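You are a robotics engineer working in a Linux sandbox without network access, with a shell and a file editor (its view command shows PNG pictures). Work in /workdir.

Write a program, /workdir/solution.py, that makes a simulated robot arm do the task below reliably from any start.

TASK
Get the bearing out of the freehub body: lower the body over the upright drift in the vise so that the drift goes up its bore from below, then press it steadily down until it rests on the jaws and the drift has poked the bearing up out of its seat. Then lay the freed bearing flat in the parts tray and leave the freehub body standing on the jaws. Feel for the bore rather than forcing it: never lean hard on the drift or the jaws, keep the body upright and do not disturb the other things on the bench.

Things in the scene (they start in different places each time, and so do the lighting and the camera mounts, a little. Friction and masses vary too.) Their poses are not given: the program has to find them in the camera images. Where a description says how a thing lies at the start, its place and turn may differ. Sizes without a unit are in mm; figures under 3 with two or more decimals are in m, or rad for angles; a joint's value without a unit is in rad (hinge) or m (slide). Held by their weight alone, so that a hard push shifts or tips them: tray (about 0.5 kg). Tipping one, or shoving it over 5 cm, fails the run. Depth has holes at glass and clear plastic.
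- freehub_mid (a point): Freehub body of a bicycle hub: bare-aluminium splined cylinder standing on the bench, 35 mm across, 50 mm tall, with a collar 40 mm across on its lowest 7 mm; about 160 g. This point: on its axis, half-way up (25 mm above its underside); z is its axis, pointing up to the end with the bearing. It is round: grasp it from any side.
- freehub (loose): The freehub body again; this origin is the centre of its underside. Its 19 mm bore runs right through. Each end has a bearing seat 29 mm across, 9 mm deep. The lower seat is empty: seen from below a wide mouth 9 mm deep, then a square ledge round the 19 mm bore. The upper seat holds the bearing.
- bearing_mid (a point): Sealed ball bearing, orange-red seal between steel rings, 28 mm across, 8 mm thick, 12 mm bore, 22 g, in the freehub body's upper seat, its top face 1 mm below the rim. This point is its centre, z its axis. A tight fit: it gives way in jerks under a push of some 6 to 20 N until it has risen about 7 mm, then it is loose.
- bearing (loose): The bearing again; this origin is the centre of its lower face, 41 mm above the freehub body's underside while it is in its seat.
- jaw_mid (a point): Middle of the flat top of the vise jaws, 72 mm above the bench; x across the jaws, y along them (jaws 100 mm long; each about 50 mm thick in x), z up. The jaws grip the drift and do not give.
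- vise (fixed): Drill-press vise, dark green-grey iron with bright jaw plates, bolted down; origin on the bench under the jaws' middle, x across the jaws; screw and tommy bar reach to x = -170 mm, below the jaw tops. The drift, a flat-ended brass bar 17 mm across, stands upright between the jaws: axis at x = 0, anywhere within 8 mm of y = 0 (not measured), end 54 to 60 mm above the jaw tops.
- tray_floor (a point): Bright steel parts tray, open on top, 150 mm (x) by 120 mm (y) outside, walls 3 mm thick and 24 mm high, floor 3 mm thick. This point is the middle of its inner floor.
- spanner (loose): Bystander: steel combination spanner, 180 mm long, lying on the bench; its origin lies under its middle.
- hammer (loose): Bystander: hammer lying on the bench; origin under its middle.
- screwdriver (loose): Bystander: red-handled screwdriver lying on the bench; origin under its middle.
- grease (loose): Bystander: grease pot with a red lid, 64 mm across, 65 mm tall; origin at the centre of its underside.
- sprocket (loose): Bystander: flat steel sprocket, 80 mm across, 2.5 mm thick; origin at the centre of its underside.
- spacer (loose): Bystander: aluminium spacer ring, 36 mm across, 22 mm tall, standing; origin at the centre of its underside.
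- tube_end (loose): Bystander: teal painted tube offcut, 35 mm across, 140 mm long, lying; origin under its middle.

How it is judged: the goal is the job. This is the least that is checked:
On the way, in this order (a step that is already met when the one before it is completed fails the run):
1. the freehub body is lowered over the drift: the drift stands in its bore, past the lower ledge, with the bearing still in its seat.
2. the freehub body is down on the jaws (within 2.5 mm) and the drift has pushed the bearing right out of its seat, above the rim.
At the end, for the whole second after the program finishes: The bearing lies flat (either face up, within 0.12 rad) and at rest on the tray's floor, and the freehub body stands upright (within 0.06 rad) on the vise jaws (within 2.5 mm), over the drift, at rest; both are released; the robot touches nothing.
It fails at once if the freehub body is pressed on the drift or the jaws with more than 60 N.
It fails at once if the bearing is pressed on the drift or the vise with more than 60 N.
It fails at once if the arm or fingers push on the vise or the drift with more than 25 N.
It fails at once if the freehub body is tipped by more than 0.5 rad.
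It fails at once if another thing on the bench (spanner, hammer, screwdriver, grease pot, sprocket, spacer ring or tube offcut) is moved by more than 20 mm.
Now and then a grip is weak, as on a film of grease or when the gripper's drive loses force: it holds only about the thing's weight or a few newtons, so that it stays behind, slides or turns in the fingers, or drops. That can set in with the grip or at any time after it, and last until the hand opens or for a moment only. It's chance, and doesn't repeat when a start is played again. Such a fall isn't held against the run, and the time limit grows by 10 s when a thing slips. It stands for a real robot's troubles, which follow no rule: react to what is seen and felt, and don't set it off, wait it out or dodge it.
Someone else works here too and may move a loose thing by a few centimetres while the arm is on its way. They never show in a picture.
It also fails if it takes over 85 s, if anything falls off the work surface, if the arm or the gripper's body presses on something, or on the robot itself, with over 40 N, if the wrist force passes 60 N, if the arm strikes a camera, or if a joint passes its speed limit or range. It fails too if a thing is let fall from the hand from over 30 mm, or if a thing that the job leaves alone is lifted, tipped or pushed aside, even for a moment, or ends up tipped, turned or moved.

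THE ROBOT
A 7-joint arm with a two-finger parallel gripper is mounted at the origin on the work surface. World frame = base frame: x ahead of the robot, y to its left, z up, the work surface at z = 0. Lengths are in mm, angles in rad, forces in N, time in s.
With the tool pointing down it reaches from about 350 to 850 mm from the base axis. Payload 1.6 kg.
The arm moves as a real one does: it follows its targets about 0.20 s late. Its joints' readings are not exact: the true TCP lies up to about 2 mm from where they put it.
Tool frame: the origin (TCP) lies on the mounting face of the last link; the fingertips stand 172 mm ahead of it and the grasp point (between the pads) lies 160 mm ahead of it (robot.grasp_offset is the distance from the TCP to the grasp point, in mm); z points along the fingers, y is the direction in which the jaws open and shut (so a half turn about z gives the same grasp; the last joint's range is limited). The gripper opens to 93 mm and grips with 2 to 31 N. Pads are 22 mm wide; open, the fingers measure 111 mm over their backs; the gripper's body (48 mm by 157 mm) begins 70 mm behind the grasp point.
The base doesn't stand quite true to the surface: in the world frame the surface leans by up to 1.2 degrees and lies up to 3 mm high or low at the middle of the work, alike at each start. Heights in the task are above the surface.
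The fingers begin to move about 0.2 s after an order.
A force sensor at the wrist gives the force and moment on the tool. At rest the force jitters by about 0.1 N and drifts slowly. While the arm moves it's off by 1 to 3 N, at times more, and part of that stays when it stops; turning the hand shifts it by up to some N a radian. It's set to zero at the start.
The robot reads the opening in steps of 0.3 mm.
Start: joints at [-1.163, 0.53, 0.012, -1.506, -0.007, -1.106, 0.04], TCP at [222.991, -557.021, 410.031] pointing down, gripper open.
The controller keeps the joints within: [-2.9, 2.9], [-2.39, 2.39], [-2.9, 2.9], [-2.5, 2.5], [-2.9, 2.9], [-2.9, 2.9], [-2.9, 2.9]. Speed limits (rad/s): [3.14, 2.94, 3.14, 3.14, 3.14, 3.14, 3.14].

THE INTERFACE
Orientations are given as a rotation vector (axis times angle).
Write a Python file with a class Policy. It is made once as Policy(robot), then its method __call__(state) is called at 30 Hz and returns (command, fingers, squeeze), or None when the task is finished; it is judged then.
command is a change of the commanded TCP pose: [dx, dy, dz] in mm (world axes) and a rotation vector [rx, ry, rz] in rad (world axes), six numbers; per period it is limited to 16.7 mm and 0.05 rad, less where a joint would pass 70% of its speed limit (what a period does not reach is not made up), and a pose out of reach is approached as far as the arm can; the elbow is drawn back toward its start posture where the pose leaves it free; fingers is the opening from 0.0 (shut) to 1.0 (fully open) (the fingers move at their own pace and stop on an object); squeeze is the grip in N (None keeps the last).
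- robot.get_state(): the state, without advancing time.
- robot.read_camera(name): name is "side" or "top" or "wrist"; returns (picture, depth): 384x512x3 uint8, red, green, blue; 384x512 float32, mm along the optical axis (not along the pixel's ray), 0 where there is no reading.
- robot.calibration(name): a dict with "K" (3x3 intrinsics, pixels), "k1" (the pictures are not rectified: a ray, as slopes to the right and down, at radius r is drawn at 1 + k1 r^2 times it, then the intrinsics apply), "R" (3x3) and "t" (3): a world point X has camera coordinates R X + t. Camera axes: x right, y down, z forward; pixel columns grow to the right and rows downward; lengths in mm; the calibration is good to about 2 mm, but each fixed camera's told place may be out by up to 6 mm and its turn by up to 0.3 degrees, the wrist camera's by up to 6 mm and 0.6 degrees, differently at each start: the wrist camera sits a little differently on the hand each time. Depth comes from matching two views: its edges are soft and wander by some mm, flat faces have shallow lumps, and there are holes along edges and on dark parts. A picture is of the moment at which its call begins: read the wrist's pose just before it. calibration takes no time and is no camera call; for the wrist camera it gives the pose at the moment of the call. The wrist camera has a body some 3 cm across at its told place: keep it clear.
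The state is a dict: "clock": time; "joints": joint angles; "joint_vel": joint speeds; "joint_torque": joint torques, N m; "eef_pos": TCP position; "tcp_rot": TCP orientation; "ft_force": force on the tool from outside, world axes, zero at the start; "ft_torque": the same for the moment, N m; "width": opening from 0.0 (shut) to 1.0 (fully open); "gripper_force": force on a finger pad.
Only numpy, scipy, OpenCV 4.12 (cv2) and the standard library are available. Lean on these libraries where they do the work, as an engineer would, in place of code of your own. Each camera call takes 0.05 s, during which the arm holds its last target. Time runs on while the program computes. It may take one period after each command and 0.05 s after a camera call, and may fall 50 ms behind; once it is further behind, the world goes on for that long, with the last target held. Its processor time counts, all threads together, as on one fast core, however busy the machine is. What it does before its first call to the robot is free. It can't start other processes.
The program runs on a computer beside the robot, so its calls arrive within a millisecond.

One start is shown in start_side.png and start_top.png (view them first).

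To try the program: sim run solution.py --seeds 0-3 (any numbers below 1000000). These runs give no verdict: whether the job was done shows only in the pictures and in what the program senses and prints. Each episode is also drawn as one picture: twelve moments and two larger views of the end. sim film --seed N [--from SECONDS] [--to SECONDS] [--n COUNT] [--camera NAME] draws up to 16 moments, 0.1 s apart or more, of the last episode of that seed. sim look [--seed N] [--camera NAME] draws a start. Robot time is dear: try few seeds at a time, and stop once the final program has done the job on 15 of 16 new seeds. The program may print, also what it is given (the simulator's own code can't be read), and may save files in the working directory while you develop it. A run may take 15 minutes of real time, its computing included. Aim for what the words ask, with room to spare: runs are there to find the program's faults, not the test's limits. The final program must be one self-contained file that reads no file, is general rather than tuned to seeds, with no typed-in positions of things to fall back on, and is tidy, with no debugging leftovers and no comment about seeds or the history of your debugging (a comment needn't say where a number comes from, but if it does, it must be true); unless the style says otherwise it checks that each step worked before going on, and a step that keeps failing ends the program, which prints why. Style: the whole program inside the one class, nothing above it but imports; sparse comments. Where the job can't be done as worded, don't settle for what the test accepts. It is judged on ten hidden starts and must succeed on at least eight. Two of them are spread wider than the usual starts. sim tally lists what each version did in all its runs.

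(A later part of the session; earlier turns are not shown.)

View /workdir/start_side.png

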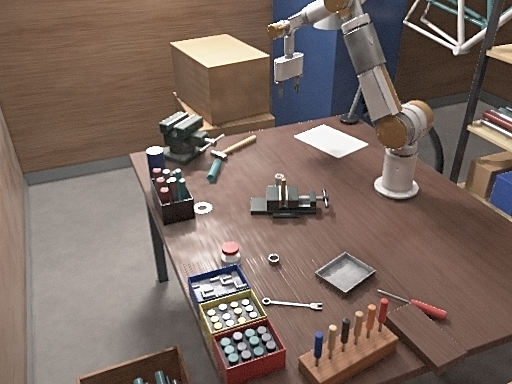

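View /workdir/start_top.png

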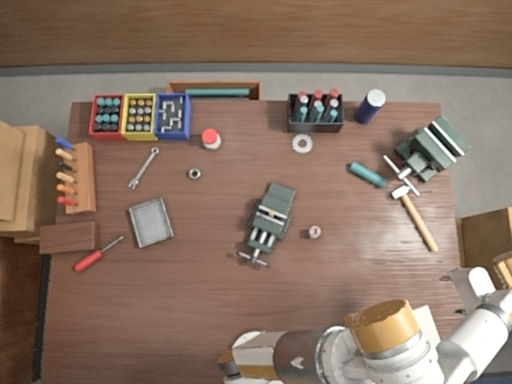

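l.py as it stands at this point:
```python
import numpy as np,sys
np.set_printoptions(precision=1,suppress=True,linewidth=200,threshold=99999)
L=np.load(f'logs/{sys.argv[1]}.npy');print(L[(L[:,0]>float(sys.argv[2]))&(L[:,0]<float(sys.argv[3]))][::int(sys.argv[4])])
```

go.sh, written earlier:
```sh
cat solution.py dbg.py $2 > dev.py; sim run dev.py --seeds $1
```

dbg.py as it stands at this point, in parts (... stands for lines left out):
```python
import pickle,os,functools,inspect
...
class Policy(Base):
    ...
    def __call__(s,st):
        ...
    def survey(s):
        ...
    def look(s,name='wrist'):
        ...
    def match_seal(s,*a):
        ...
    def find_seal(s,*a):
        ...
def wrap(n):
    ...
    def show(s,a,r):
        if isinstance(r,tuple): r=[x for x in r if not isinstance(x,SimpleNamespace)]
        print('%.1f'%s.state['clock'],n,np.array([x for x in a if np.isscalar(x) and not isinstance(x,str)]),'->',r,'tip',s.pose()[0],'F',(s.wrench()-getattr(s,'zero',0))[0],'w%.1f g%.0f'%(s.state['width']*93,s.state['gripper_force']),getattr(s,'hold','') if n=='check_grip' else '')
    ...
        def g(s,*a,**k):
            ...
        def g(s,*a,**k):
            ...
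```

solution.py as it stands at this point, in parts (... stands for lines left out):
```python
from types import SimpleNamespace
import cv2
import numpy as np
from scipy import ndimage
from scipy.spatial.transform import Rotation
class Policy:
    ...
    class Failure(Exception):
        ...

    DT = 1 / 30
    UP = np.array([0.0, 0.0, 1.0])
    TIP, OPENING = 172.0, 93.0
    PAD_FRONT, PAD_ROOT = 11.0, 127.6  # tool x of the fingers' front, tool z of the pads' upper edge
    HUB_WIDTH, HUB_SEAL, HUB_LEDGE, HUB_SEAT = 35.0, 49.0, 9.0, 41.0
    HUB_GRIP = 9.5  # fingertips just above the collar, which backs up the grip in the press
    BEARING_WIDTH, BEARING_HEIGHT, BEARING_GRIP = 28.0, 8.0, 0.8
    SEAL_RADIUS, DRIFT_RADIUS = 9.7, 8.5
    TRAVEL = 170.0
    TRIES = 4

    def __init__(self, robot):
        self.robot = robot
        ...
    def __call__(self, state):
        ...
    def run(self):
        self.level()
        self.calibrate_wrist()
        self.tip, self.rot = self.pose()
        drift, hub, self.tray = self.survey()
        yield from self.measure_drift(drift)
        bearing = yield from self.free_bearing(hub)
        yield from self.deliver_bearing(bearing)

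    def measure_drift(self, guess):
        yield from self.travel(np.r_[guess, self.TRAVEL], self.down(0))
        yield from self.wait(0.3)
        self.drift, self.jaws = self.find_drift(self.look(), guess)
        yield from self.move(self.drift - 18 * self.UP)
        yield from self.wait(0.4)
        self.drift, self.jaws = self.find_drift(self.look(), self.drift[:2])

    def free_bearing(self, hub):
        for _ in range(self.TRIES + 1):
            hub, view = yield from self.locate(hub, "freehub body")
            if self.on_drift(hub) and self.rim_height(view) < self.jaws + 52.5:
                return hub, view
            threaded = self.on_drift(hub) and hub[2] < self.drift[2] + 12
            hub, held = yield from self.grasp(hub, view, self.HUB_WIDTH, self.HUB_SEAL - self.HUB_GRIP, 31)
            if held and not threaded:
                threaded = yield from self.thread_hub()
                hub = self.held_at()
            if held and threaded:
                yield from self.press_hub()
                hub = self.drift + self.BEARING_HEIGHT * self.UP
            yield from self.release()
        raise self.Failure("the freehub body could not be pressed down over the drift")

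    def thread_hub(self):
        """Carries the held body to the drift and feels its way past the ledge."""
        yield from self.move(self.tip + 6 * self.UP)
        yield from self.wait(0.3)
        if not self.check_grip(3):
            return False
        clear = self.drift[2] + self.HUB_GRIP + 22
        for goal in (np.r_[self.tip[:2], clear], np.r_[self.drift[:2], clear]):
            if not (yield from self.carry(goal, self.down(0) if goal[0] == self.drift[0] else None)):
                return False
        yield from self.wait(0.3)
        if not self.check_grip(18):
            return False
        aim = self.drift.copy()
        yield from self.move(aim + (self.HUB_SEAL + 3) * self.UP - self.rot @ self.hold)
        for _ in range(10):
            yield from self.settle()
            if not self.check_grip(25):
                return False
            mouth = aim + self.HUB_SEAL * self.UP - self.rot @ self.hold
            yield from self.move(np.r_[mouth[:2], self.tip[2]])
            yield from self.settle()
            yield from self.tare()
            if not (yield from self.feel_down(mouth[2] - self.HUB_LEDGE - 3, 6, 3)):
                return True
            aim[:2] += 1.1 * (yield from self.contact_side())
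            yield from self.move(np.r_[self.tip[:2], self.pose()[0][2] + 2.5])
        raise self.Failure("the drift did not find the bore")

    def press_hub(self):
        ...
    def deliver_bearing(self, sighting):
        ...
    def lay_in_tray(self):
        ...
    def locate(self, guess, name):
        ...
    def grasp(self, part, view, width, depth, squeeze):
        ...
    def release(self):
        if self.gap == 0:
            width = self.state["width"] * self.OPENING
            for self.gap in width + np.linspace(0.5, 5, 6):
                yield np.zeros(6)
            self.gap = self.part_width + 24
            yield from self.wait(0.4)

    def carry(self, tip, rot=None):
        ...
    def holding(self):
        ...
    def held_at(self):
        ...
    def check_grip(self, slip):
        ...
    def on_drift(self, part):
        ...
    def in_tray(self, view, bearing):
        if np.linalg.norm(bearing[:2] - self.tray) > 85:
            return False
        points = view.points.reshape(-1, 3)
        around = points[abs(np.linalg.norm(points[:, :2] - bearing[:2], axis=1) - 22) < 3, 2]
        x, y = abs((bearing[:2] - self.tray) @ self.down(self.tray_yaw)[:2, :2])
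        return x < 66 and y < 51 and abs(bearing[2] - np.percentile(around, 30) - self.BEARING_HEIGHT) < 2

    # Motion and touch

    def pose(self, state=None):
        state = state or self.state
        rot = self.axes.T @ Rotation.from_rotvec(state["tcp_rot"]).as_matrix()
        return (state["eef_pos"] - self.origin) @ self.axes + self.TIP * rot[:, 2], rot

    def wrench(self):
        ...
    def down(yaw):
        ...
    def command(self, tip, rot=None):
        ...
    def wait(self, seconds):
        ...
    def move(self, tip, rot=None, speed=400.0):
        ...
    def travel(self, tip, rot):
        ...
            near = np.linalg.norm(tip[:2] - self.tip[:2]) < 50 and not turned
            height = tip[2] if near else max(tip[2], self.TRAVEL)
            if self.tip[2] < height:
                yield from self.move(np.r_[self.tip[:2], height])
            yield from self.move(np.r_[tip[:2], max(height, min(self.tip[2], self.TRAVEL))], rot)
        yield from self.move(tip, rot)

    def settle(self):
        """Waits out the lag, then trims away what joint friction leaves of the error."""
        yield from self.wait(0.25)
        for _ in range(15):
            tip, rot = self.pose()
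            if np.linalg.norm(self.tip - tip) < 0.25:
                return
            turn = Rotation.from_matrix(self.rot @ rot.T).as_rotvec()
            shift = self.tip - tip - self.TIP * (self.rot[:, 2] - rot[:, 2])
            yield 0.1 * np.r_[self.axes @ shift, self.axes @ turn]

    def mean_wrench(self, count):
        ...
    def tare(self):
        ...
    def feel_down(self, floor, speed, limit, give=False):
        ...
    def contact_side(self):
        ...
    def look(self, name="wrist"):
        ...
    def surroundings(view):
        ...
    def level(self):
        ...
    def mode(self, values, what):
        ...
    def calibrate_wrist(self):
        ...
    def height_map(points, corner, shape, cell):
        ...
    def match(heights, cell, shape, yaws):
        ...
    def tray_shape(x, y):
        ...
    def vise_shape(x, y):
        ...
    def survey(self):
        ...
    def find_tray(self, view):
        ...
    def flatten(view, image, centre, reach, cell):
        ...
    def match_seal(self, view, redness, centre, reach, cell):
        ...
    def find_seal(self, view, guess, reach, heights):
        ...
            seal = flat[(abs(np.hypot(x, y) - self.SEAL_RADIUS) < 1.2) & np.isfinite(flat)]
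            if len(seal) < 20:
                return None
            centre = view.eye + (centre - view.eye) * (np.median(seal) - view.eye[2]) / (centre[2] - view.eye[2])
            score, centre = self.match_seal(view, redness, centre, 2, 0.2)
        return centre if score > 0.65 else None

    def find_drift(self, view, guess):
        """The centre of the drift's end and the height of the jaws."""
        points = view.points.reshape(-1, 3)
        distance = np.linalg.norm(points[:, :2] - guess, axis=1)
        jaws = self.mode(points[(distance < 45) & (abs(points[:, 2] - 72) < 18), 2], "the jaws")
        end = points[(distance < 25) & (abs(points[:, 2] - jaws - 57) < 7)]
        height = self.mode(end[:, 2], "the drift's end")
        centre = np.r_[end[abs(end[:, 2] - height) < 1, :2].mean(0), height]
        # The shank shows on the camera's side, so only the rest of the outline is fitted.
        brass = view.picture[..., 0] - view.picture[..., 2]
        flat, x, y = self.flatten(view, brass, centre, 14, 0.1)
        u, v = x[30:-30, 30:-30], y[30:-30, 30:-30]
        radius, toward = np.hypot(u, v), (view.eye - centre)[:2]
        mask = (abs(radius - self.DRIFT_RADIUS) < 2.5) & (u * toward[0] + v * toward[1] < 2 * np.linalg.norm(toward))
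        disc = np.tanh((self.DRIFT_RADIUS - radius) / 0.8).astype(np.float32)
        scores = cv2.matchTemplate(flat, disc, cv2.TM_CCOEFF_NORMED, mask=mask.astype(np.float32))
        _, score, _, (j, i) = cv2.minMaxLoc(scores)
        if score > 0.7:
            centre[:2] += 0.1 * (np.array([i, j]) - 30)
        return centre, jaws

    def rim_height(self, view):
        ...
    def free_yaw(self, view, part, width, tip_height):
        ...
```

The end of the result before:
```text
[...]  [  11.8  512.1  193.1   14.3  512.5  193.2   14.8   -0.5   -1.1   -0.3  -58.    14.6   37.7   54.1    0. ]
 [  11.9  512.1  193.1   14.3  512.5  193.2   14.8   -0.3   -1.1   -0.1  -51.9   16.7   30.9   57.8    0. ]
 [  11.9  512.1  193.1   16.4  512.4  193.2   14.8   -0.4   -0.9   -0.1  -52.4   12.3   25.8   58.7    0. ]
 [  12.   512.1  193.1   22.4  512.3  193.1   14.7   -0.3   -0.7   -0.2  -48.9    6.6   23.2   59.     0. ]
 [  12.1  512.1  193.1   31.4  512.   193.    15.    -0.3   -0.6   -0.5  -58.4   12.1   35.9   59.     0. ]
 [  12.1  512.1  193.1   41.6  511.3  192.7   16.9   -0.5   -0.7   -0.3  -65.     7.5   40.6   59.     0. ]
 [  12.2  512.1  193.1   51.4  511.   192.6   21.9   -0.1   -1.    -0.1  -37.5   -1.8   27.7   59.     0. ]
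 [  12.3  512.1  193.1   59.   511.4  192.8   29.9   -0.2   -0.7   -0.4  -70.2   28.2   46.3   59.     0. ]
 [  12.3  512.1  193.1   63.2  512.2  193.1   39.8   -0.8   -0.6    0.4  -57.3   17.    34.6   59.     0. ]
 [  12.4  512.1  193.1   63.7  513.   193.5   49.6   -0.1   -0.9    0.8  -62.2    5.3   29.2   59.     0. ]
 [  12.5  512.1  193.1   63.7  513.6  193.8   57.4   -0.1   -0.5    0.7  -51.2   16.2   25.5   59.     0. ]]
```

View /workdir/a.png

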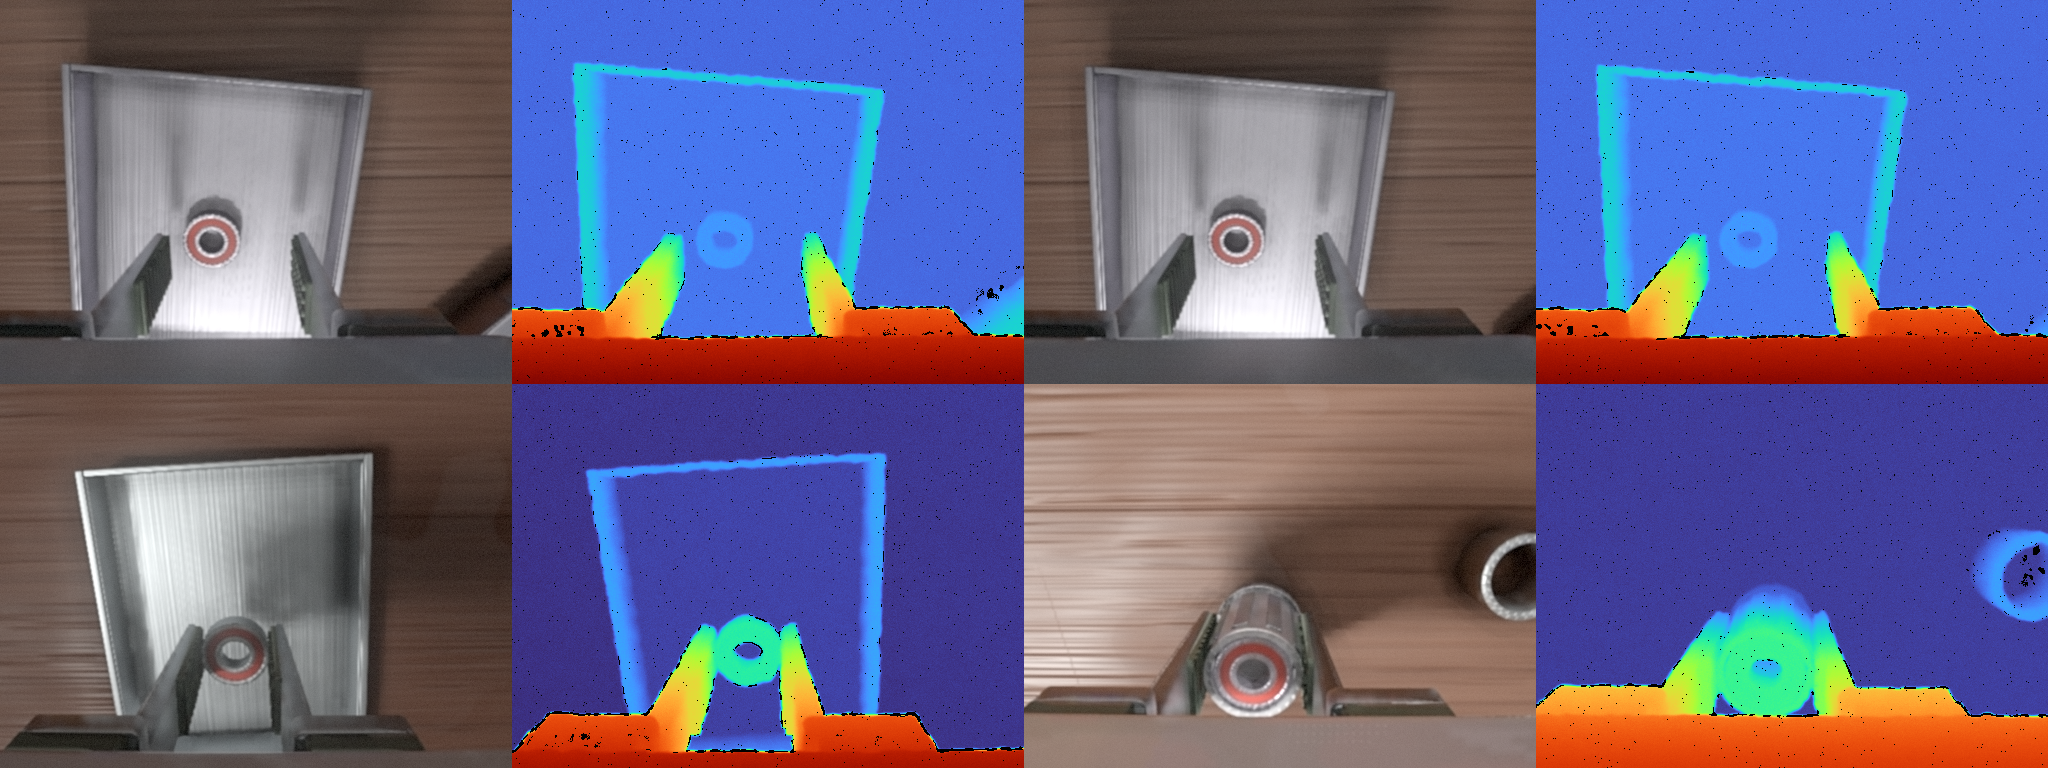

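```bash
cd /workdir; cat > ev.py <<'E'
import numpy as np,glob,sys
for f in sorted(glob.glob('logs/*.npy')):
    L=np.load(f);g=L[:,-1];on=np.diff(np.r_[0,g>0.5,0]);s=''
    for a,b in zip(np.where(on==1)[0],np.where(on==-1)[0]):
        if b-a>8:
            q=g[a+3:b-3];w=L[a+3:b-3,-2];k=np.where(q<.85*g[a:b].max())[0]
            s+=' | %.1f-%.1f g %.0f..%.0f w %.1f..%.1f'%(L[a,0],L[b-1,0],q.min(),q.max(),w.min(),w.max())+(' WEAK %.1f-%.1f'%(L[a+3+k[0],0],L[a+3+k[-1],0]) if len(k) else '')
    print(f,s)
E
python3 ev.py; python3 l.py 606_-135_194 35 36.5 1;python3 l.py 606_-135_194 42 43.6 1
```

```text
logs/423_-108_-353.npy  | 9.9-25.5 g 31..31 w 35.3..35.3 | 29.7-38.2 g 15..15 w 27.0..27.0 | 38.3-38.7 g 1..2 w 35.0..51.6 WEAK 38.4-38.6
logs/447_-9_-318.npy  | 10.4-26.1 g 31..31 w 35.3..35.3 | 30.2-37.4 g 15..15 w 27.0..27.0 | 37.5-37.9 g 2..3 w 35.0..51.6 WEAK 37.6-37.8
logs/474_-75_-207.npy  | 10.3-24.7 g 31..31 w 34.4..34.4 | 29.0-36.4 g 15..15 w 27.0..27.0 | 36.5-36.9 g 2..2 w 41.8..51.6 WEAK 36.6-36.8
logs/519_24_403.npy  | 11.4-26.2 g 31..31 w 34.7..34.7 | 30.4-38.2 g 1..15 w 27.0..51.6 WEAK 37.7-38.1
logs/573_-24_-340.npy  | 10.7-25.8 g 31..33 w 34.4..35.3 | 30.1-38.1 g 15..15 w 27.0..27.0 | 38.2-38.6 g 1..1 w 41.8..51.3 WEAK 38.3-38.5
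logs/585_45_-233.npy  | 11.6-26.1 g 31..31 w 35.0..35.0 | 30.3-38.1 g 1..15 w 27.0..51.6 WEAK 37.7-38.0
logs/606_-135_194.npy  | 10.5-11.5 g 19..31 w 34.4..34.7 WEAK 10.7-11.4 | 16.2-31.2 g 31..31 w 34.4..34.4 | 35.5-43.4 g 2..15 w 27.0..51.6 WEAK 35.7-43.3 | 47.4-53.9 g 15..15 w 27.0..27.0 | 54.0-54.4 g 2..3 w 35.0..51.6 WEAK 54.1-54.3 | 58.1-64.7 g 15..15 w 27.0..27.0 | 64.8-65.1 g 1..2 w 41.8..51.6 WEAK 64.9-65.0 | 68.8-75.4 g 15..15 w 27.0..27.0 | 75.5-75.8 g 1..2 w 41.8..51.6 WEAK 75.6-75.7
logs/618_60_355.npy  | 11.0-27.3 g 31..31 w 35.0..35.0 | 31.6-39.7 g 15..15 w 27.0..27.0 | 39.8-40.2 g 2..2 w 35.0..51.9 WEAK 39.9-40.1 | 43.9-50.5 g 15..15 w 27.0..27.0 | 50.5-51.0 g 2..3 w 35.0..51.9 WEAK 50.6-50.8 | 54.6-61.2 g 15..15 w 27.0..27.0 | 61.3-61.7 g 2..2 w 35.0..51.9 WEAK 61.4-61.6 | 65.4-72.0 g 15..15 w 27.0..27.0 | 72.1-72.5 g 2..3 w 35.0..51.9 WEAK 72.2-72.4
[[  35.   604.5 -128.   128.3  604.4 -128.   128.4   -0.6   -1.1   -0.2  -55.8   21.3   39.3   51.9    0. ]
 [  35.   604.5 -128.   128.3  604.4 -128.   128.4   -0.4   -1.1   -0.1  -53.2   28.6   37.4   51.9    0. ]
 [  35.1  604.5 -128.   128.3  604.4 -127.9  128.4   -0.5   -1.     0.   -61.4   29.2   45.4   51.9    0. ]
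 [  35.1  604.5 -128.   128.3  604.4 -128.   128.4   -0.6   -0.9    0.   -50.    20.8   46.5   51.9    0. ]
 [  35.1  604.5 -128.   128.3  604.4 -128.   128.4   -0.6   -1.1   -0.   -59.3   33.8   42.3   51.9    0. ]
 [  35.2  604.5 -128.   128.3  604.4 -128.   128.4   -0.6   -0.8    0.   -64.    25.3   45.1   51.9    0. ]
 [  35.2  604.5 -128.   128.3  604.4 -128.   128.4   -0.5   -1.1    0.   -63.    27.6   32.9   51.9    0. ]
 [  35.2  604.5 -128.   128.3  604.4 -128.   128.4   -0.5   -1.     0.1  -52.3   25.    47.3   51.9    0. ]
 [  35.3  604.5 -128.   128.3  604.4 -128.   128.4   -0.6   -0.8   -0.   -52.9   30.1   45.9   50.1    0. ]
 [  35.3  604.5 -128.   128.3  604.4 -128.   128.5   -0.5   -0.9   -0.   -60.8   33.    44.5   47.3    0. ]
 [  35.3  604.5 -128.   128.3  604.4 -128.   128.4   -0.7   -1.    -0.   -47.9   31.1   36.3   43.9    0. ]
 [  35.4  604.5 -128.   128.3  604.4 -128.   128.4   -0.7   -0.9   -0.1  -52.2   24.9   42.9   40.3    0. ]
 [  35.4  604.5 -128.   128.3  604.4 -128.   128.4   -0.5   -0.6    0.1  -61.4   46.    42.7   36.6    0. ]
 [  35.4  604.5 -128.   128.3  604.4 -128.   128.4   -0.6   -0.9   -0.   -55.9   14.5   37.5   32.9    0. ]
 [  35.5  604.5 -128.   128.3  604.4 -128.   128.4   -0.5   -1.    -0.1  -51.4   21.8   44.2   28.9    0. ]
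 [  35.5  604.5 -128.   128.3  604.4 -128.   128.4   -0.5   -0.9    0.1  -50.9   31.6   43.6   27.    15. ]
 [  35.5  604.5 -128.   128.3  604.4 -128.   128.4   -0.5   -0.9   -0.1  -51.8   34.3   38.6   27.    15. ]
 [  35.6  604.5 -128.   128.3  604.4 -128.   128.4   -0.8   -1.1    0.   -46.    27.6   46.6   27.    15. ]
 [  35.6  604.5 -128.   128.3  604.4 -128.   128.4   -0.5   -0.9   -0.   -50.5   27.5   39.9   27.    15. ]
 [  35.6  604.5 -128.   128.3  604.4 -128.   128.4   -0.7   -0.8    0.1  -63.9   32.9   43.6   27.    15. ]
 [  35.7  604.5 -128.   128.3  604.4 -128.   128.4   -0.5   -1.    -0.   -49.1   35.3   36.8   27.3   10.6]
 [  35.7  604.5 -128.   128.3  604.4 -128.   128.4   -0.7   -1.    -0.   -47.2   33.7   43.3   27.3    8.3]
 [  35.7  604.5 -128.   128.7  604.4 -128.   128.4   -0.7   -1.1   -0.2  -51.    35.7   49.2   27.3    7.8]
 [  35.8  604.5 -128.   129.8  604.4 -128.   128.4   -0.7   -1.2   -0.1  -57.4   30.8   38.    27.3    7.6]
 [  35.9  604.5 -128.   131.3  604.4 -128.   128.4   -0.6   -0.8   -0.4  -53.2   17.5   41.6   27.3    7.6]
 [  35.9  604.5 -128.   132.8  604.4 -128.   128.4   -0.7   -0.9    0.   -47.1   31.1   35.7   27.3    7.6]
 [  35.9  604.5 -128.   133.9  604.4 -128.   128.4   -0.6   -0.8   -0.   -54.3   28.1   50.1   27.3    7.6]
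 [  36.   604.5 -128.   134.3  604.3 -128.   128.5   -0.4   -0.9   -0.3  -50.1   15.6   36.8   27.3    7.6]
 [  36.   604.5 -128.   134.3  603.8 -127.9  128.7   -0.5   -1.    -0.6  -48.4   21.4   38.9   27.3    7.6]
 [  36.   604.5 -128.   134.3  603.4 -127.8  129.2   -0.4   -0.6   -0.8  -62.2   18.3   35.1   27.3    7.6]
 [  36.1  604.5 -128.   134.3  603.2 -127.8  130.    -0.5   -0.7   -0.7  -50.9   20.8   40.8   27.3    7.6]
 [  36.1  604.5 -128.   134.3  603.3 -127.9  131.    -0.4   -0.8   -0.3  -63.9   11.7   33.1   27.3    7.6]
 [  36.1  604.5 -128.   134.3  603.6 -127.9  131.9   -0.3   -0.7   -0.6  -58.2   23.    40.1   27.3    7.6]
 [  36.2  604.5 -128.   134.3  603.8 -128.   132.8   -0.4   -0.6   -0.3  -57.    16.8   32.1   27.3    7.6]
 [  36.2  604.5 -128.   134.3  604.1 -128.1  133.5   -0.3   -1.    -0.4  -67.7   10.2   37.5   27.3    7.6]
 [  36.2  604.5 -128.   134.3  604.2 -128.1  134.    -0.4   -1.1   -0.2  -45.5   11.9   40.    27.3    7.6]
 [  36.3  604.5 -128.   134.3  604.3 -128.1  134.2   -0.4   -0.8   -0.1  -50.8   27.1   28.4   27.3    7.6]
 [  36.3  604.5 -128.   134.8  604.3 -128.1  134.3   -0.5   -0.8   -0.3  -46.3   10.3   29.9   27.3    7.6]
 [  36.4  604.5 -128.   136.3  604.2 -128.1  134.4   -0.3   -1.    -0.3  -50.4   12.9   42.    27.3    7.6]
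 [  36.4  604.5 -128.   138.8  604.2 -128.   134.4   -0.4   -0.9   -0.3  -52.2   17.3   31.7   27.3    7.6]
 [  36.4  604.5 -128.   142.   604.2 -128.   134.4   -0.5   -0.7   -0.3  -55.3   14.3   42.5   27.3    7.6]
 [  36.5  604.5 -128.   145.8  604.1 -128.   134.5   -0.4   -1.    -0.4  -57.6   18.    38.9   27.3    7.6]]
[[  42.   399.  -286.     4.3  399.1 -286.     5.3   -0.5   -1.1   -0.1  -47.1   32.5   57.3   27.3    7.6]
 [  42.1  399.  -286.     4.1  399.1 -286.     5.1   -0.7   -0.8   -0.   -45.1   20.4   46.8   27.3    7.6]
 [  42.1  399.  -286.     4.   399.1 -286.     5.    -0.6   -0.9   -0.3  -51.    32.5   32.7   27.3    7.6]
 [  42.1  399.  -286.     3.9  399.1 -286.     4.9   -0.6   -1.1   -0.   -50.8   26.8   36.5   27.3    7.6]
 [  42.2  399.  -286.     3.7  399.1 -286.     4.8   -0.6   -1.1    0.   -47.    34.1   44.    27.3    7.6]
 [  42.2  399.  -286.     3.6  399.1 -286.     4.6   -0.7   -1.    -0.1  -56.2   37.2   45.5   27.3    7.6]
 [  42.2  399.  -286.     3.5  399.1 -286.     4.5   -0.7   -1.     0.   -36.5   30.7   43.9   27.3    7.6]
 [  42.3  399.  -286.     3.3  399.1 -286.     4.4   -0.7   -0.9   -0.1  -53.    36.3   49.7   27.3    7.6]
 [  42.3  399.  -286.     3.2  399.1 -286.     4.2   -0.9   -0.9   -0.1  -55.9   31.3   42.6   27.3    7.6]
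 [  42.3  399.  -286.     3.1  399.1 -286.     4.1   -0.8   -1.     0.   -57.4   35.6   47.3   27.3    7.6]
 [  42.4  399.  -286.     2.9  399.1 -286.     4.    -0.8   -0.9   -0.2  -51.5   36.1   43.2   27.3    7.6]
 [  42.4  399.  -286.     2.8  399.1 -286.     3.8   -0.5   -1.    -0.1  -51.4   35.1   51.5   27.3    7.6]
 [  42.4  399.  -286.     2.7  399.1 -286.     3.7   -0.7   -1.2   -0.2  -59.9   28.3   51.7   27.3    7.6]
 [  42.5  399.  -286.     2.5  399.1 -286.1    3.6   -0.9   -1.    -0.4  -49.1   35.8   55.7   27.3    7.6]
 [  42.5  399.  -286.     2.4  399.1 -286.     3.4   -0.8   -0.9    0.7  -26.5   34.3   44.1   27.3    7.6]
 [  42.5  399.  -286.     2.3  399.1 -286.1    3.3   -1.    -0.9    0.8  -14.8   50.9   41.7   27.3    7.6]
 [  42.6  399.  -286.     2.1  399.1 -286.     3.2   -1.    -0.7    1.   -14.4   41.6   42.3   27.3    7.6]
 [  42.6  399.  -286.     2.   399.1 -286.     3.1   -0.9   -0.7    0.9   -8.3   46.5   51.4   27.3    7.6]
 [  42.6  399.  -286.     1.9  399.1 -286.     3.    -0.8   -0.7    0.9   -9.8   55.9   54.5   27.3    7.6]
 [  42.7  399.  -286.     1.9  399.1 -286.1    2.9   -1.    -0.6    4.2   24.    81.4   53.6   27.3    9.1]
 [  42.7  399.  -286.     1.9  399.2 -286.1    2.8   -1.1   -0.4    6.6   45.6  101.1   56.5   27.7    9. ]
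 [  42.7  399.  -286.     1.9  399.3 -286.4    2.9   -0.9   -0.7    5.7   21.1   82.    36.3   27.7    8. ]
 [  42.8  399.  -286.     1.9  399.4 -286.4    2.8   -0.9   -0.5    6.4   52.1   95.4   47.9   27.7    7.9]
 [  42.8  399.  -286.     1.9  399.5 -286.6    2.8   -1.1   -0.5    7.5   67.3   93.5   51.2   27.7    8.1]
 [  42.8  399.  -286.     1.9  399.5 -286.6    2.8   -1.1   -0.6    7.8   68.2  110.8   58.1   27.7    8. ]
 [  42.9  399.  -286.     1.9  399.6 -286.6    2.8   -1.1   -0.4    7.7   75.6  102.7   52.9   27.7    7.8]
 [  42.9  399.  -286.     1.9  399.5 -286.6    2.8   -1.2   -0.2    8.1  105.4  155.    48.2   27.7    9.9]
 [  42.9  399.  -286.     1.9  399.6 -286.8    2.8   -1.8   -2.7    6.8 -331.7  270.2   75.4   28.     3.4]
 [  43.   399.  -286.     1.9  399.6 -287.1    2.9   -1.6   -3.     5.3 -398.   190.2   59.4   28.9    2.6]
 [  43.   399.  -286.     1.9  399.6 -287.4    2.9   -1.    -3.4    4.9 -461.3  146.8   45.8   29.8    2.5]
 [  43.   399.  -286.     1.9  399.6 -287.7    2.9   -0.9   -3.5    5.3 -453.4  133.1   38.7   30.4    2.6]
 [  43.1  399.  -286.     1.9  399.7 -287.8    2.9   -1.1   -3.4    5.3 -451.3  134.2   44.2   31.3    2.7]
 [  43.1  399.  -286.     1.9  399.8 -288.     2.9   -0.8   -4.4    4.8 -551.1   65.4   59.1   35.3    2.5]
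 [  43.1  399.  -286.     1.9  399.9 -288.1    2.9   -0.7   -4.2    4.9 -447.9   33.8   47.2   42.1    2.4]
 [  43.2  399.  -286.     1.9  400.  -288.     2.9   -0.8   -3.2    5.7 -305.8   51.8   42.    47.     3. ]
 [  43.2  399.  -286.     1.9  400.  -288.     2.9   -0.7   -3.1    6.2 -348.6   50.2   42.5   49.5    3.1]
 [  43.2  399.  -286.     1.9  400.  -288.     2.9   -0.7   -3.7    6.3 -391.9   41.2   36.    50.7    3.1]
 [  43.3  399.  -286.     2.3  400.  -288.     2.9   -1.    -3.7    6.4 -419.2   45.2   41.1   51.3    3.1]
 [  43.3  399.  -286.     3.8  400.  -288.     2.9   -0.8   -3.9    6.1 -411.1   66.1   46.4   51.6    3. ]
 [  43.3  399.  -286.     6.   400.  -288.     2.9   -0.8   -3.8    5.5 -421.6   55.    45.9   51.9    2.8]
 [  43.4  399.  -286.     8.9  400.  -288.     2.9   -0.8   -3.6    5.4 -415.2   55.2   44.6   51.9    2.7]
 [  43.4  399.  -286.    12.2  400.  -288.     2.9   -0.3   -3.6    4.2 -419.3  -63.3   33.5   51.9    2.2]
 [  43.4  399.  -286.    15.6  399.8 -287.6    3.    -0.4   -1.5    0.1 -101.7  -22.9   43.1   51.9    0.1]
 [  43.5  399.  -286.    18.9  399.2 -286.8    3.4   -0.7   -0.8   -0.3  -62.    27.4   48.7   51.9    0. ]
 [  43.5  399.  -286.    21.8  398.8 -286.1    4.3   -0.7   -0.8   -0.4  -56.7   36.5   48.    51.9    0. ]
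 [  43.5  399.  -286.    24.   398.6 -285.5    5.8   -0.4   -0.7   -0.3  -46.1   47.7   49.5   51.9    0. ]
 [  43.6  399.  -286.    25.5  398.4 -285.1    7.9   -0.4   -0.6   -0.5  -33.    30.    45.9   51.9    0. ]
 [  43.6  399.  -286.    26.   398.2 -284.9   10.6   -0.8   -1.1   -0.5  -35.3   43.    45.6   51.9    0. ]]
```

```bash
cd /workdir; python3 - <<'E'
s=open('solution.py').read()
a=s.index('    def free_bearing(');b=s.index('    # Motion and touch')
s=s[:a]+'''    def free_bearing(self, part):
        """Works on the body until the bearing is seen to be out; returns that sighting."""
        threaded = False
        for attempt in range(self.TRIES + 1):
            part, view = yield from self.locate(part, "bearing" if threaded else "freehub body")
            on_drift = np.linalg.norm(part[:2] - self.drift[:2]) < 7
            threaded = threaded or (on_drift and part[2] < self.drift[2] + 12)
            if threaded and (not on_drift or self.rim_height(view) < self.jaws + 52.5):
                return part, view
            if attempt == self.TRIES:
                raise self.Failure("the freehub body could not be pressed down over the drift")
            part, held = yield from self.grasp(part, view, self.HUB_WIDTH, self.HUB_SEAL - self.HUB_GRIP, 31)
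            if held and not threaded:
                threaded = yield from self.thread_hub(part)
                part = self.held_at()
            if held and threaded:
                yield from self.press_hub()
                part = self.drift + self.BEARING_HEIGHT * self.UP
            yield from self.release()

    def thread_hub(self, place):
        """Carries the body to the drift and feels past the ledge; if false, the hand may be opened."""
        if not (yield from self.lift(place)):
            return False
        clear = self.drift[2] + self.HUB_GRIP + 32
        yield from self.carry(np.r_[self.tip[:2], clear])
        yield from self.carry(np.r_[self.drift[:2], clear], self.down(0))
        yield from self.rest()
        if not self.check_grip() or self.turn_in_hand > 0.06:
            yield from self.put_back(place)
            return False
        aim = self.drift + self.HUB_SEAL * self.UP
        yield from self.move(aim + 3 * self.UP - self.rot @ self.hold)
        for _ in range(10):
            yield from self.settle()
            yield from self.tare()
            floor = (aim - self.rot @ self.hold)[2] - self.HUB_LEDGE - 4
            blocked = yield from self.feel_down(floor, 6, 3)
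            if not self.check_grip():
                return False
            if self.held_at()[2] < aim[2] - self.HUB_LEDGE - 2.5:
                return True
            if not blocked:
                return False
            aim[:2] += 1.2 * (yield from self.contact_side())
            yield from self.move(np.r_[self.tip[:2], self.pose()[0][2] + 2.5])
            yield from self.wait(0.2)
            yield from self.move(np.r_[(aim - self.rot @ self.hold)[:2], self.tip[2]])
        raise self.Failure("the drift did not find the bore")

    def press_hub(self):
        seated = self.drift[2] + self.BEARING_HEIGHT - (self.rot @ self.hold)[2]
        yield from self.feel_down(seated + 5, 14, 6, give=True)
        self.check_grip()
        on_jaws = self.jaws + self.HUB_SEAL - (self.rot @ self.hold)[2]
        if not (yield from self.feel_down(on_jaws + 1.5, 4, 30, give=True)):
            yield from self.feel_down(max(on_jaws - 4, self.jaws + 3), 3, 6, give=True)

    def deliver_bearing(self, bearing, view):
        for _ in range(self.TRIES):
            depth = self.BEARING_HEIGHT - self.BEARING_GRIP
            bearing, held = yield from self.grasp(bearing, view, self.BEARING_WIDTH, depth, 15)
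            if held:
                if (yield from self.lift(bearing)):
                    yield from self.lay_in_tray()
                bearing = self.held_at()
            yield from self.release()
            bearing, view = yield from self.locate(bearing, "bearing")
            if self.in_tray(view, bearing):
                yield from self.move(np.r_[self.tip[:2], self.TRAVEL])
                return
        raise self.Failure("the bearing could not be laid in the tray")

    def lay_in_tray(self):
        clear = self.drift[2] + 20
        yield from self.carry(np.r_[self.tip[:2], clear])
        yield from self.carry(np.r_[self.tray, clear], self.down(0))
        for height in (75, 22):
            yield from self.rest()
            if not self.holding():
                return
            floor = self.find_tray(self.look())
            yield from self.carry(np.r_[self.tray, floor + height])
        yield from self.set_down(np.r_[self.tray, floor + self.BEARING_HEIGHT], 16)

    def in_tray(self, view, bearing):
        x, y = abs((bearing[:2] - self.tray) @ self.down(self.tray_yaw)[:2, :2])
        points = self.surroundings(view)
        around = points[abs(np.linalg.norm(points[:, :2] - bearing[:2], axis=1) - 24) < 6, 2]
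        if x > 66 or y > 51 or len(around) < 20:
            return False
        return abs(bearing[2] - np.percentile(around, 30) - self.BEARING_HEIGHT) < 1.5

    # Handling

    def locate(self, guess, name):
        """Finds the seal from close above, searching more widely if it is not where it was left."""
        if np.linalg.norm(self.tip[:2] - guess[:2]) < 20 and guess[2] < self.drift[2] + 50:
            yield from self.move(np.r_[self.tip[:2], guess[2] + 16])
            yield from self.rest()
            view = self.look()
            part = self.find_seal(view, guess, 20, [guess[2], guess[2] - 25])
            if part is not None:
                return part, view
        here = guess[:2]
        spots = [(here, self.TRAVEL), (here, 280), (self.drift[:2], 280), (self.tray, 280)]
        spots += [(here + step, 280) for step in ([0, 180], [150, 0], [0, -180], [-120, 0])]
        for spot, height in spots:
            spot = spot * np.clip(np.linalg.norm(spot), 370, 760) / np.linalg.norm(spot)
            yield from self.travel(np.r_[spot, height], self.down(0))
            yield from self.rest()
            view = self.look()
            part = self.find_seal(view, spot, height, [10, 49, 80, 130])
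            if part is not None:
                return part, view
        raise self.Failure(f"the {name} is not to be seen face up anywhere near where it was")

    def grasp(self, part, view, width, depth, squeeze):
        """Grips the part with the fingertips depth below its seal; returns its place and whether it is held."""
        self.gap, self.squeeze, self.part_width = width + 24, squeeze, width
        rot = self.down(self.free_yaw(view, part, width, part[2] - depth))
        for _ in range(self.TRIES):
            yield from self.travel(part + 16 * self.UP, rot)
            yield from self.rest()
            seen = self.find_seal(self.look(), part, 60, [part[2]])
            if seen is None:
                return part, False
            shift, part = np.linalg.norm(seen - part), seen
            if shift < 5:
                break
        yield from self.move(part + (4 - depth) * self.UP, speed=90)
        yield from self.rest()
        seen = self.find_seal(self.look(), part, 15, [part[2]])
        if seen is None or np.linalg.norm(seen - part) > 5:
            return part, False
        yield from self.move(np.r_[seen[:2], self.tip[2]])
        yield from self.tare()
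        if (yield from self.feel_down(seen[2] - depth + 1.5, 7, 3)):
            return seen, False
        yield from self.move(seen - depth * self.UP)
        yield from self.settle()
        yield from self.tare()
        for self.gap in np.linspace(self.gap, width - 3, 8):
            yield np.zeros(6)
        self.gap = 0.0
        yield from self.wait(0.45)
        tip, rot = self.pose()
        self.hold, self.first_slope = (seen - tip) @ rot, None
        return seen, self.check_grip(4)

    def lift(self, place):
        """Raises the part a little; puts it back if the grip feels weak or the part does not follow."""
        yield from self.move(self.tip + 6 * self.UP)
        yield from self.rest()
        if self.check_grip(2) and self.state["gripper_force"] > 0.75 * self.squeeze:
            return True
        if self.holding():
            yield from self.tare()
            yield from self.feel_down(self.tip[2] - 6, 5, 1.5)
        return False

    def carry(self, tip, rot=None):
        for command in self.move(tip, rot, speed=300) if self.holding() else ():
            yield command
            if not self.holding():
                return

    def put_back(self, place):
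        yield from self.carry(np.r_[place[:2], self.tip[2]])
        yield from self.set_down(place, 35)

    def set_down(self, place, overhang):
        """Lowers the part until it bears; overhang is how far it may stick out if it can't be seen."""
        yield from self.rest()
        margin = 3.5 + 25 * self.turn_in_hand if self.check_grip() else overhang
        down = place - self.rot @ self.hold
        yield from self.carry(down + margin * self.UP)
        yield from self.rest()
        if self.holding():
            yield from self.tare()
            yield from self.feel_down(down[2] - 3, 4, 1.2)

    def release(self):
        """Takes the load off first, so that the fingers drag nothing as they open."""
        if self.gap > 0:
            return
        if self.holding():
            for _ in range(45):
                if (self.wrench() - self.zero)[0, 2] < 3 and self.pose()[0][2] - self.tip[2] < 0.6:
                    break
                yield self.command(self.tip + 0.1 * self.UP)
            for self.gap in self.state["width"] * self.OPENING + np.linspace(0.5, 5, 6):
                yield np.zeros(6)
        self.gap = self.part_width + 16
        yield from self.wait(0.35)

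    def holding(self):
        return abs(self.state["width"] * self.OPENING - self.part_width) < 3

    def held_at(self):
        tip, rot = self.pose()
        return tip + rot @ self.hold

    def check_grip(self, slip=np.inf):
        """Measures how the part sits in the hand; false if it is gone or has slid by more than slip."""
        view = self.look()
        expected = view.tip + view.rot @ self.hold
        seen = self.find_seal(view, expected, 12, expected[2] - np.array([0, 15, 30]))
        if seen is None or not self.holding():
            return False
        self.hold = (seen - view.tip) @ view.rot
        slope = self.face_slope(view, seen) @ view.rot[:2, :2]
        self.first_slope = slope if self.first_slope is None else self.first_slope
        self.turn_in_hand = np.linalg.norm(slope - self.first_slope)
        return np.linalg.norm(seen - expected) < slip

'''+s[b:]
s=s.replace('''        bearing = yield from self.free_bearing(hub)
        yield from self.deliver_bearing(bearing)''','''        bearing, view = yield from self.free_bearing(hub)
        yield from self.deliver_bearing(bearing, view)''')
s=s.replace("28.0, 8.0, 0.8","28.0, 8.0, 2.0")
s=s.replace("self.lift(place)","self.lift()").replace("self.lift(bearing)","self.lift()").replace("def lift(self, place)","def lift(self)")
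s=s.replace('''        yield from self.wait(0.3)
        self.drift, self.jaws''','''        yield from self.rest()
        self.drift, self.jaws''').replace('''        yield from self.wait(0.4)
        self.drift, self.jaws''','''        yield from self.rest()
        self.drift, self.jaws''')
s=s.replace('''    def settle(self):''','''    def rest(self):
        """Waits out the lag; if the arm fell short of its target, goes on from where it is."""
        yield from self.wait(0.33)
        if np.linalg.norm(self.pose()[0] - self.tip) > 6:
            yield from self.wait(0.3)
            self.tip, self.rot = self.pose()

    def settle(self):''')
s=s.replace('''    def find_drift(''','''    def face_slope(self, view, centre):
        flat, x, y = self.flatten(view, view.points[..., 2].copy(), centre, 16, 0.5)
        radius = np.hypot(x, y)
        face = (radius > 8) & (radius < self.part_width / 2 - 2.5) & (abs(flat - centre[2]) < 3)
        return np.linalg.lstsq(np.c_[x[face], y[face], np.ones(face.sum())], flat[face], rcond=None)[0][:2]

    def find_drift(''')
open('solution.py','w').write(s)
s=open('dbg.py').read()
s=s.replace("getattr(s,'hold','') if n=='check_grip' else ''","(s.hold,round(getattr(s,'turn_in_hand',0),3),round(s.sc,2)) if n=='check_grip' else ''").replace("in_tray'","in_tray release lift'")
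open('dbg.py','w').write(s)
E
cat > inj1.py <<'E'
# drift estimate made wrong on purpose, to exercise the feel search
_md=Base.measure_drift
def md(s,g):
    yield from _md(s,g);a=s.drift[0]*7.;e=3.2*np.array([np.cos(a),np.sin(a),0]);print('OFFSET',e);s.drift=s.drift+e
Base.measure_drift=md
E
rm logs/*; bash go.sh 4-5 inj1.py
```

```text
seed 4: ran (58.22 s, 0.08 s of it while the program computed)
  peaks (forces smoothed over 0.04 s; joint_speed as a share of its limit): {'wrist_N': 34.13, 'joint_speed': 0.22}
  printed:
    TAG 618_60_355 (array([618.,  60.]), array([415.47, 355.49,  49.  ]), array([ 567., -363.])) [-1.44  0.3  -3.27]
    3.6 find_drift [] -> [array([617.78,  61.9 , 140.45], dtype=float32), 80.32592010498047] tip [617.86  59.02 170.72] F [ 1.64 -0.51  0.02] w93.1 g0 
    4.5 find_drift [] -> [array([617.98,  61.93, 140.18], dtype=float32), 80.18395233154297] tip [617.39  61.69 123.03] F [ 1.12 -0.35  0.04] w93.1 g0 
    OFFSET [-3.19  0.26  0.  ]
    6.9 locate [] -> [array([416.39, 350.6 ,  56.84])] tip [416.18 354.06 170.1 ] F [ 1.52 -0.69  0.01] w93.1 g0 
    10.5 feel_down [18.1  7.   3. ] -> False tip [417.   350.72  18.02] F [-0.26  0.23 -0.17] w59.0 g0 
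    12.1 check_grip [4] -> True tip [416.87 350.71  16.56] F [-0.36 -0.23  0.48] w35.3 g31 (array([  0.18,  -0.07, -39.51]), np.float64(0.0), 0.95)
    12.1 grasp [35.  39.5 31. ] -> [array([416.88, 350.73,  56.1 ]), np.True_] tip [416.87 350.71  16.56] F [-0.36 -0.23  0.48] w35.3 g31 
    12.6 check_grip [2] -> True tip [416.98 350.87  22.57] F [ 0.12  0.03 -2.47] w35.3 g31 (array([  0.13,  -0.08, -39.43]), np.float64(0.001), 0.95)
    12.6 lift [] -> True tip [416.98 350.87  22.57] F [ 0.12  0.03 -2.47] w35.3 g31 
    15.8 check_grip [] -> True tip [614.25  63.15 181.87] F [ 0.11  0.26 -2.2 ] w35.3 g31 (array([ -0.05,  -0.08, -39.46]), np.float64(0.005), 0.97)
    19.1 feel_down [136.73   6.     3.  ] -> True tip [614.88  62.11 140.11] F [-0.66  0.    4.04] w35.3 g31 
    19.1 check_grip [] -> True tip [614.88  62.11 140.11] F [-0.66  0.    4.04] w35.3 g31 (array([ -0.03,  -0.08, -39.49]), np.float64(0.001), 0.97)
    19.7 contact_side [] -> [ 1.   -0.03] tip [615.61  62.11 138.74] F [ 1.89 -0.65  0.72] w35.3 g31 
    22.0 feel_down [136.69   6.     3.  ] -> False tip [615.98  61.68 136.65] F [1.4  0.29 0.32] w34.4 g31 
    22.0 check_grip [] -> True tip [615.98  61.68 136.65] F [1.4  0.29 0.32] w34.4 g31 (array([ -2.22,  -0.16, -36.17]), np.float64(0.099), 0.94)
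    23.6 feel_down [117.02  14.     6.  ] -> False tip [616.47  62.28 116.83] F [ 4.06 -0.76  0.93] w34.4 g31 
    23.6 check_grip [] -> True tip [616.47  62.28 116.83] F [ 4.06 -0.76  0.93] w34.4 g31 (array([ -2.01,  -0.16, -36.17]), np.float64(0.098), 0.93)
    28.7 feel_down [94.51  4.   30.  ] -> False tip [616.65  62.39  94.45] F [ 0.86 -0.66  0.38] w34.4 g31 
    30.5 feel_down [89.01  3.    6.  ] -> False tip [616.68  62.39  88.96] F [ 1.2  -0.12 -0.08] w34.4 g31 
    31.0 release [] -> None tip [616.87  62.37  88.52] F [ 1.06 -0.19  2.04] w50.1 g0 
    32.0 locate [] -> [array([616.48,  63.21, 147.9 ])] tip [616.36  62.47 163.16] F [ 1.15 -0.29  2.07] w51.0 g0 
    32.0 rim_height [] -> 147.63647 tip [616.36  62.47 163.16] F [ 1.15 -0.29  2.07] w51.0 g0 
    34.6 feel_down [109.75   7.     3.  ] -> False tip [616.75  63.62 109.68] F [ 0.06 -0.09 -0.03] w59.0 g0 
    36.1 check_grip [4] -> True tip [616.64  62.85 108.1 ] F [-0.11  0.31  0.66] w34.4 g31 (array([  0.1 ,  -0.38, -39.57]), np.float64(0.0), 0.95)
    36.1 grasp [35.  39.5 31. ] -> [array([616.79,  63.23, 147.75]), np.True_] tip [616.64  62.85 108.1 ] F [-0.11  0.31  0.66] w34.4 g31 
    36.1 feel_down [113.62  14.     6.  ] -> False tip [616.64  62.85 108.1 ] F [-0.11  0.31  0.66] w34.4 g31 
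    36.1 check_grip [] -> True tip [616.64  62.85 108.1 ] F [-0.11  0.31  0.66] w34.4 g31 (array([  0.11,  -0.18, -39.59]), np.float64(0.003), 0.95)
    37.7 feel_down [91.1  4.  30. ] -> True tip [618.53  62.29 107.89] F [-5.99  1.89 30.12] w34.4 g31 
    39.8 release [] -> None tip [615.3   61.96 105.87] F [0.33 0.25 0.14] w50.1 g0 
    40.7 locate [] -> [array([616.51,  63.21, 147.96])] tip [615.55  63.32 163.26] F [0.19 0.08 0.2 ] w51.0 g0 
    40.7 rim_height [] -> 243.31702 tip [615.55  63.32 163.26] F [0.19 0.08 0.2 ] w51.0 g0 
    43.2 feel_down [109.74   7.     3.  ] -> False tip [616.98  63.16 109.6 ] F [ 0.04  0.05 -0.42] w59.0 g0 
    44.5 check_grip [4] -> True tip [616.73  62.91 108.15] F [-0.62 -0.12  1.59] w34.4 g31 (array([  0.02,  -0.3 , -39.57]), np.float64(0.0), 0.95)
    44.5 grasp [35.  39.5 31. ] -> [array([616.79,  63.23, 147.74]), np.True_] tip [616.73  62.91 108.15] F [-0.62 -0.12  1.59] w34.4 g31 
    44.5 feel_down [113.62  14.     6.  ] -> False tip [616.73  62.91 108.15] F [-0.62 -0.12  1.59] w34.4 g31 
    44.5 check_grip [] -> True tip [616.73  62.91 108.15] F [-0.62 -0.12  1.59] w34.4 g31 (array([  0.01,  -0.1 , -39.55]), np.float64(0.004), 0.95)
    45.9 feel_down [91.14  4.   30.  ] -> True tip [617.2   62.72 107.92] F [-9.31  0.11 30.18] w34.4 g31 
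    47.9 release [] -> None tip [615.52  63.2  107.12] F [ 0.    0.05 -0.13] w50.1 g0 
    48.8 locate [] -> [array([616.47,  63.21, 147.87])] tip [615.47  63.19 163.34] F [ 0.09 -0.05 -0.27] w51.0 g0 
    48.8 rim_height [] -> 242.2403 tip [615.47  63.19 163.34] F [ 0.09 -0.05 -0.27] w51.0 g0 
    51.4 feel_down [109.76   7.     3.  ] -> False tip [617.26  63.18 109.74] F [0.23 0.11 0.33] w59.0 g0 
    52.6 check_grip [4] -> True tip [616.69  62.97 108.15] F [-0.8  -0.23  1.56] w34.4 g31 (array([  0.24,  -0.24, -39.54]), np.float64(0.0), 0.95)
    52.6 grasp [35.  39.5 31. ] -> [array([616.79,  63.23, 147.76]), np.True_] tip [616.69  62.97 108.15] F [-0.8  -0.23  1.56] w34.4 g31 
    52.6 feel_down [113.65  14.     6.  ] -> False tip [616.69  62.97 108.15] F [-0.8  -0.23  1.56] w34.4 g31 
    52.6 check_grip [] -> True tip [616.69  62.97 108.15] F [-0.8  -0.23  1.56] w34.4 g31 (array([  0.25,  -0.24, -39.56]), np.float64(0.003), 0.95)
    54.0 feel_down [91.13  4.   30.  ] -> True tip [617.21  62.74 107.94] F [-9.36  0.18 30.09] w34.4 g31 
    56.0 release [] -> None tip [615.55  63.27 107.2 ] F [-0.19  0.15  0.22] w50.1 g0 
    56.9 locate [] -> [array([616.68,  63.21, 147.9 ])] tip [615.41  63.25 163.37] F [-0.26 -0.04 -0.13] w51.0 g0 
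    56.9 rim_height [] -> 241.4067 tip [615.41  63.25 163.37] F [-0.26 -0.04 -0.13] w51.0 g0 
    Stopped: the freehub body could not be pressed down over the drift.
seed 5: ran (43.63 s, 0.07 s of it while the program computed)
  peaks (forces smoothed over 0.04 s; joint_speed as a share of its limit): {'wrist_N': 11.32, 'joint_speed': 0.22}
  printed:
    TAG 606_-135_194 (array([ 606., -135.]), array([512.33, 194.5 ,  49.  ]), array([ 399., -288.])) [-4.34 -1.14 -1.46]
    3.0 find_drift [] -> [array([ 605.27, -128.79,  127.8 ], dtype=float32), 71.44171142578125] tip [ 605.59 -136.19  170.73] F [-0.22 -0.76 -0.04] w93.1 g0 
    3.9 find_drift [] -> [array([ 605.55, -128.67,  127.7 ], dtype=float32), 71.27620697021484] tip [ 605.12 -128.98  110.71] F [-0.63 -1.03  0.01] w93.1 g0 
    OFFSET [-2.06 -2.45  0.  ]
    6.2 locate [] -> [array([512.15, 192.63,  48.24])] tip [512.65 192.92 170.09] F [-0.4  -1.03 -0.17] w93.1 g0 
    9.5 feel_down [9.73 7.   3.  ] -> False tip [512.2  192.98   9.66] F [-0.04 -0.26  0.05] w59.0 g0 
    11.0 check_grip [4] -> True tip [512.15 193.06   8.25] F [ 0.07 -0.13 -0.04] w34.7 g31 (array([ -0.06,  -0.2 , -39.43]), np.float64(0.0), 0.95)
    11.0 grasp [35.  39.5 31. ] -> [array([512.12, 193.06,  47.73]), np.True_] tip [512.15 193.06   8.25] F [ 0.07 -0.13 -0.04] w34.7 g31 
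    11.6 check_grip [2] -> True tip [512.22 193.1   14.21] F [ 0.02  0.08 -2.46] w34.7 g31 (array([ -0.03,  -0.2 , -39.47]), np.float64(0.003), 0.95)
    11.6 lift [] -> True tip [512.22 193.1   14.21] F [ 0.02  0.08 -2.46] w34.7 g31 
    14.6 check_grip [] -> True tip [ 603.26 -130.05  169.36] F [-0.06 -0.1  -2.52] w34.7 g31 (array([ -0.03,  -0.2 , -39.48]), np.float64(0.004), 0.93)
    17.8 feel_down [124.22   6.     3.  ] -> True tip [ 603.56 -131.36  127.94] F [-0.83  0.59  4.64] w34.7 g31 
    17.8 check_grip [] -> True tip [ 603.56 -131.36  127.94] F [-0.83  0.59  4.64] w34.7 g31 (array([ -0.06,  -0.2 , -39.43]), np.float64(0.006), 0.93)
    18.4 contact_side [] -> [-0.08  1.  ] tip [ 603.98 -131.49  127.77] F [-2.35  1.1  10.09] w34.7 g31 
    20.8 feel_down [124.27   6.     3.  ] -> False tip [ 603.84 -129.61  124.15] F [3.42 3.03 1.25] w34.7 g31 
    20.8 check_grip [] -> True tip [ 603.84 -129.61  124.15] F [3.42 3.03 1.25] w34.7 g31 (array([ -0.03,  -0.2 , -39.47]), np.float64(0.008), 0.93)
    22.6 feel_down [101.22  14.     6.  ] -> False tip [ 603.92 -129.52  101.04] F [3.45 3.54 1.24] w34.7 g31 
    22.6 check_grip [] -> True tip [ 603.92 -129.52  101.04] F [3.45 3.54 1.24] w34.7 g31 (array([ -0.04,  -0.2 , -39.45]), np.float64(0.005), 0.92)
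    26.9 feel_down [82.33  4.   30.  ] -> False tip [ 604.52 -128.63   82.19] F [0.02 0.11 0.43] w34.7 g31 
    27.5 feel_down [76.83  3.    6.  ] -> True tip [ 604.65 -128.73   80.75] F [-1.3   1.14  6.9 ] w34.7 g31 
    28.8 release [] -> None tip [ 604.26 -128.72   81.89] F [-0.25  0.13  2.65] w50.1 g0 
    29.7 locate [] -> [array([ 604.66, -128.72,  135.6 ])] tip [ 604.22 -128.69  150.98] F [-0.44 -0.04  2.41] w51.0 g0 
    29.7 rim_height [] -> 122.73184 tip [ 604.22 -128.69  150.98] F [-0.44 -0.04  2.41] w51.0 g0 
    31.8 feel_down [131.01   7.     3.  ] -> False tip [ 604.31 -128.57  130.98] F [-0.06 -0.37  0.09] w51.9 g0 
    33.3 check_grip [4] -> True tip [ 604.48 -128.58  129.43] F [ 0.05  0.08 -0.2 ] w27.0 g15 (array([ 0.4 , -0.26, -6.23]), np.float64(0.0), 0.92)
    33.3 grasp [28.  6. 15.] -> [array([ 604.62, -128.51,  135.51]), np.True_] tip [ 604.48 -128.58  129.43] F [ 0.05  0.08 -0.2 ] w27.0 g15 
    33.8 check_grip [2] -> True tip [ 604.73 -128.25  135.45] F [-0.06 -0.15 -0.19] w27.0 g15 (array([ 0.39, -0.26, -6.2 ]), np.float64(0.001), 0.92)
    33.8 lift [] -> True tip [ 604.73 -128.25  135.45] F [-0.06 -0.15 -0.19] w27.0 g15 
    35.9 find_tray [] -> 3.326892614364624 tip [ 399.87 -287.26  147.63] F [ 0.02  0.33 -0.61] w27.0 g15 
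    36.8 find_tray [] -> 3.0833868980407715 tip [ 399.06 -286.36   79.17] F [-0.26  0.04 -0.11] w27.0 g15 
    37.8 check_grip [] -> True tip [ 399.16 -287.85   25.6 ] F [ 0.    0.08 -0.19] w27.0 g15 (array([ 0.19, -0.26, -6.2 ]), np.float64(0.001), 0.88)
    39.8 feel_down [1.88 4.   1.2 ] -> True tip [ 398.89 -288.27    4.36] F [-0.3   0.8   3.99] w27.0 g15 
    40.7 release [] -> None tip [ 398.79 -288.22    4.53] F [-0.07  0.18  0.49] w43.0 g0 
    41.4 locate [] -> [array([ 399.15, -288.02,   10.74])] tip [ 399.23 -288.36   26.7 ] F [0.11 0.29 0.63] w43.9 g0 
    41.4 in_tray [] -> True tip [ 399.23 -288.36   26.7 ] F [0.11 0.29 0.63] w43.9 g0 
    Done: the bearing is in the tray and the freehub body stands on the jaws.
seed 4 drawn, picture: /workdir/pics/film_34_4.png
seed 5 drawn, picture: /workdir/pics/film_34_5.png
2 run
```

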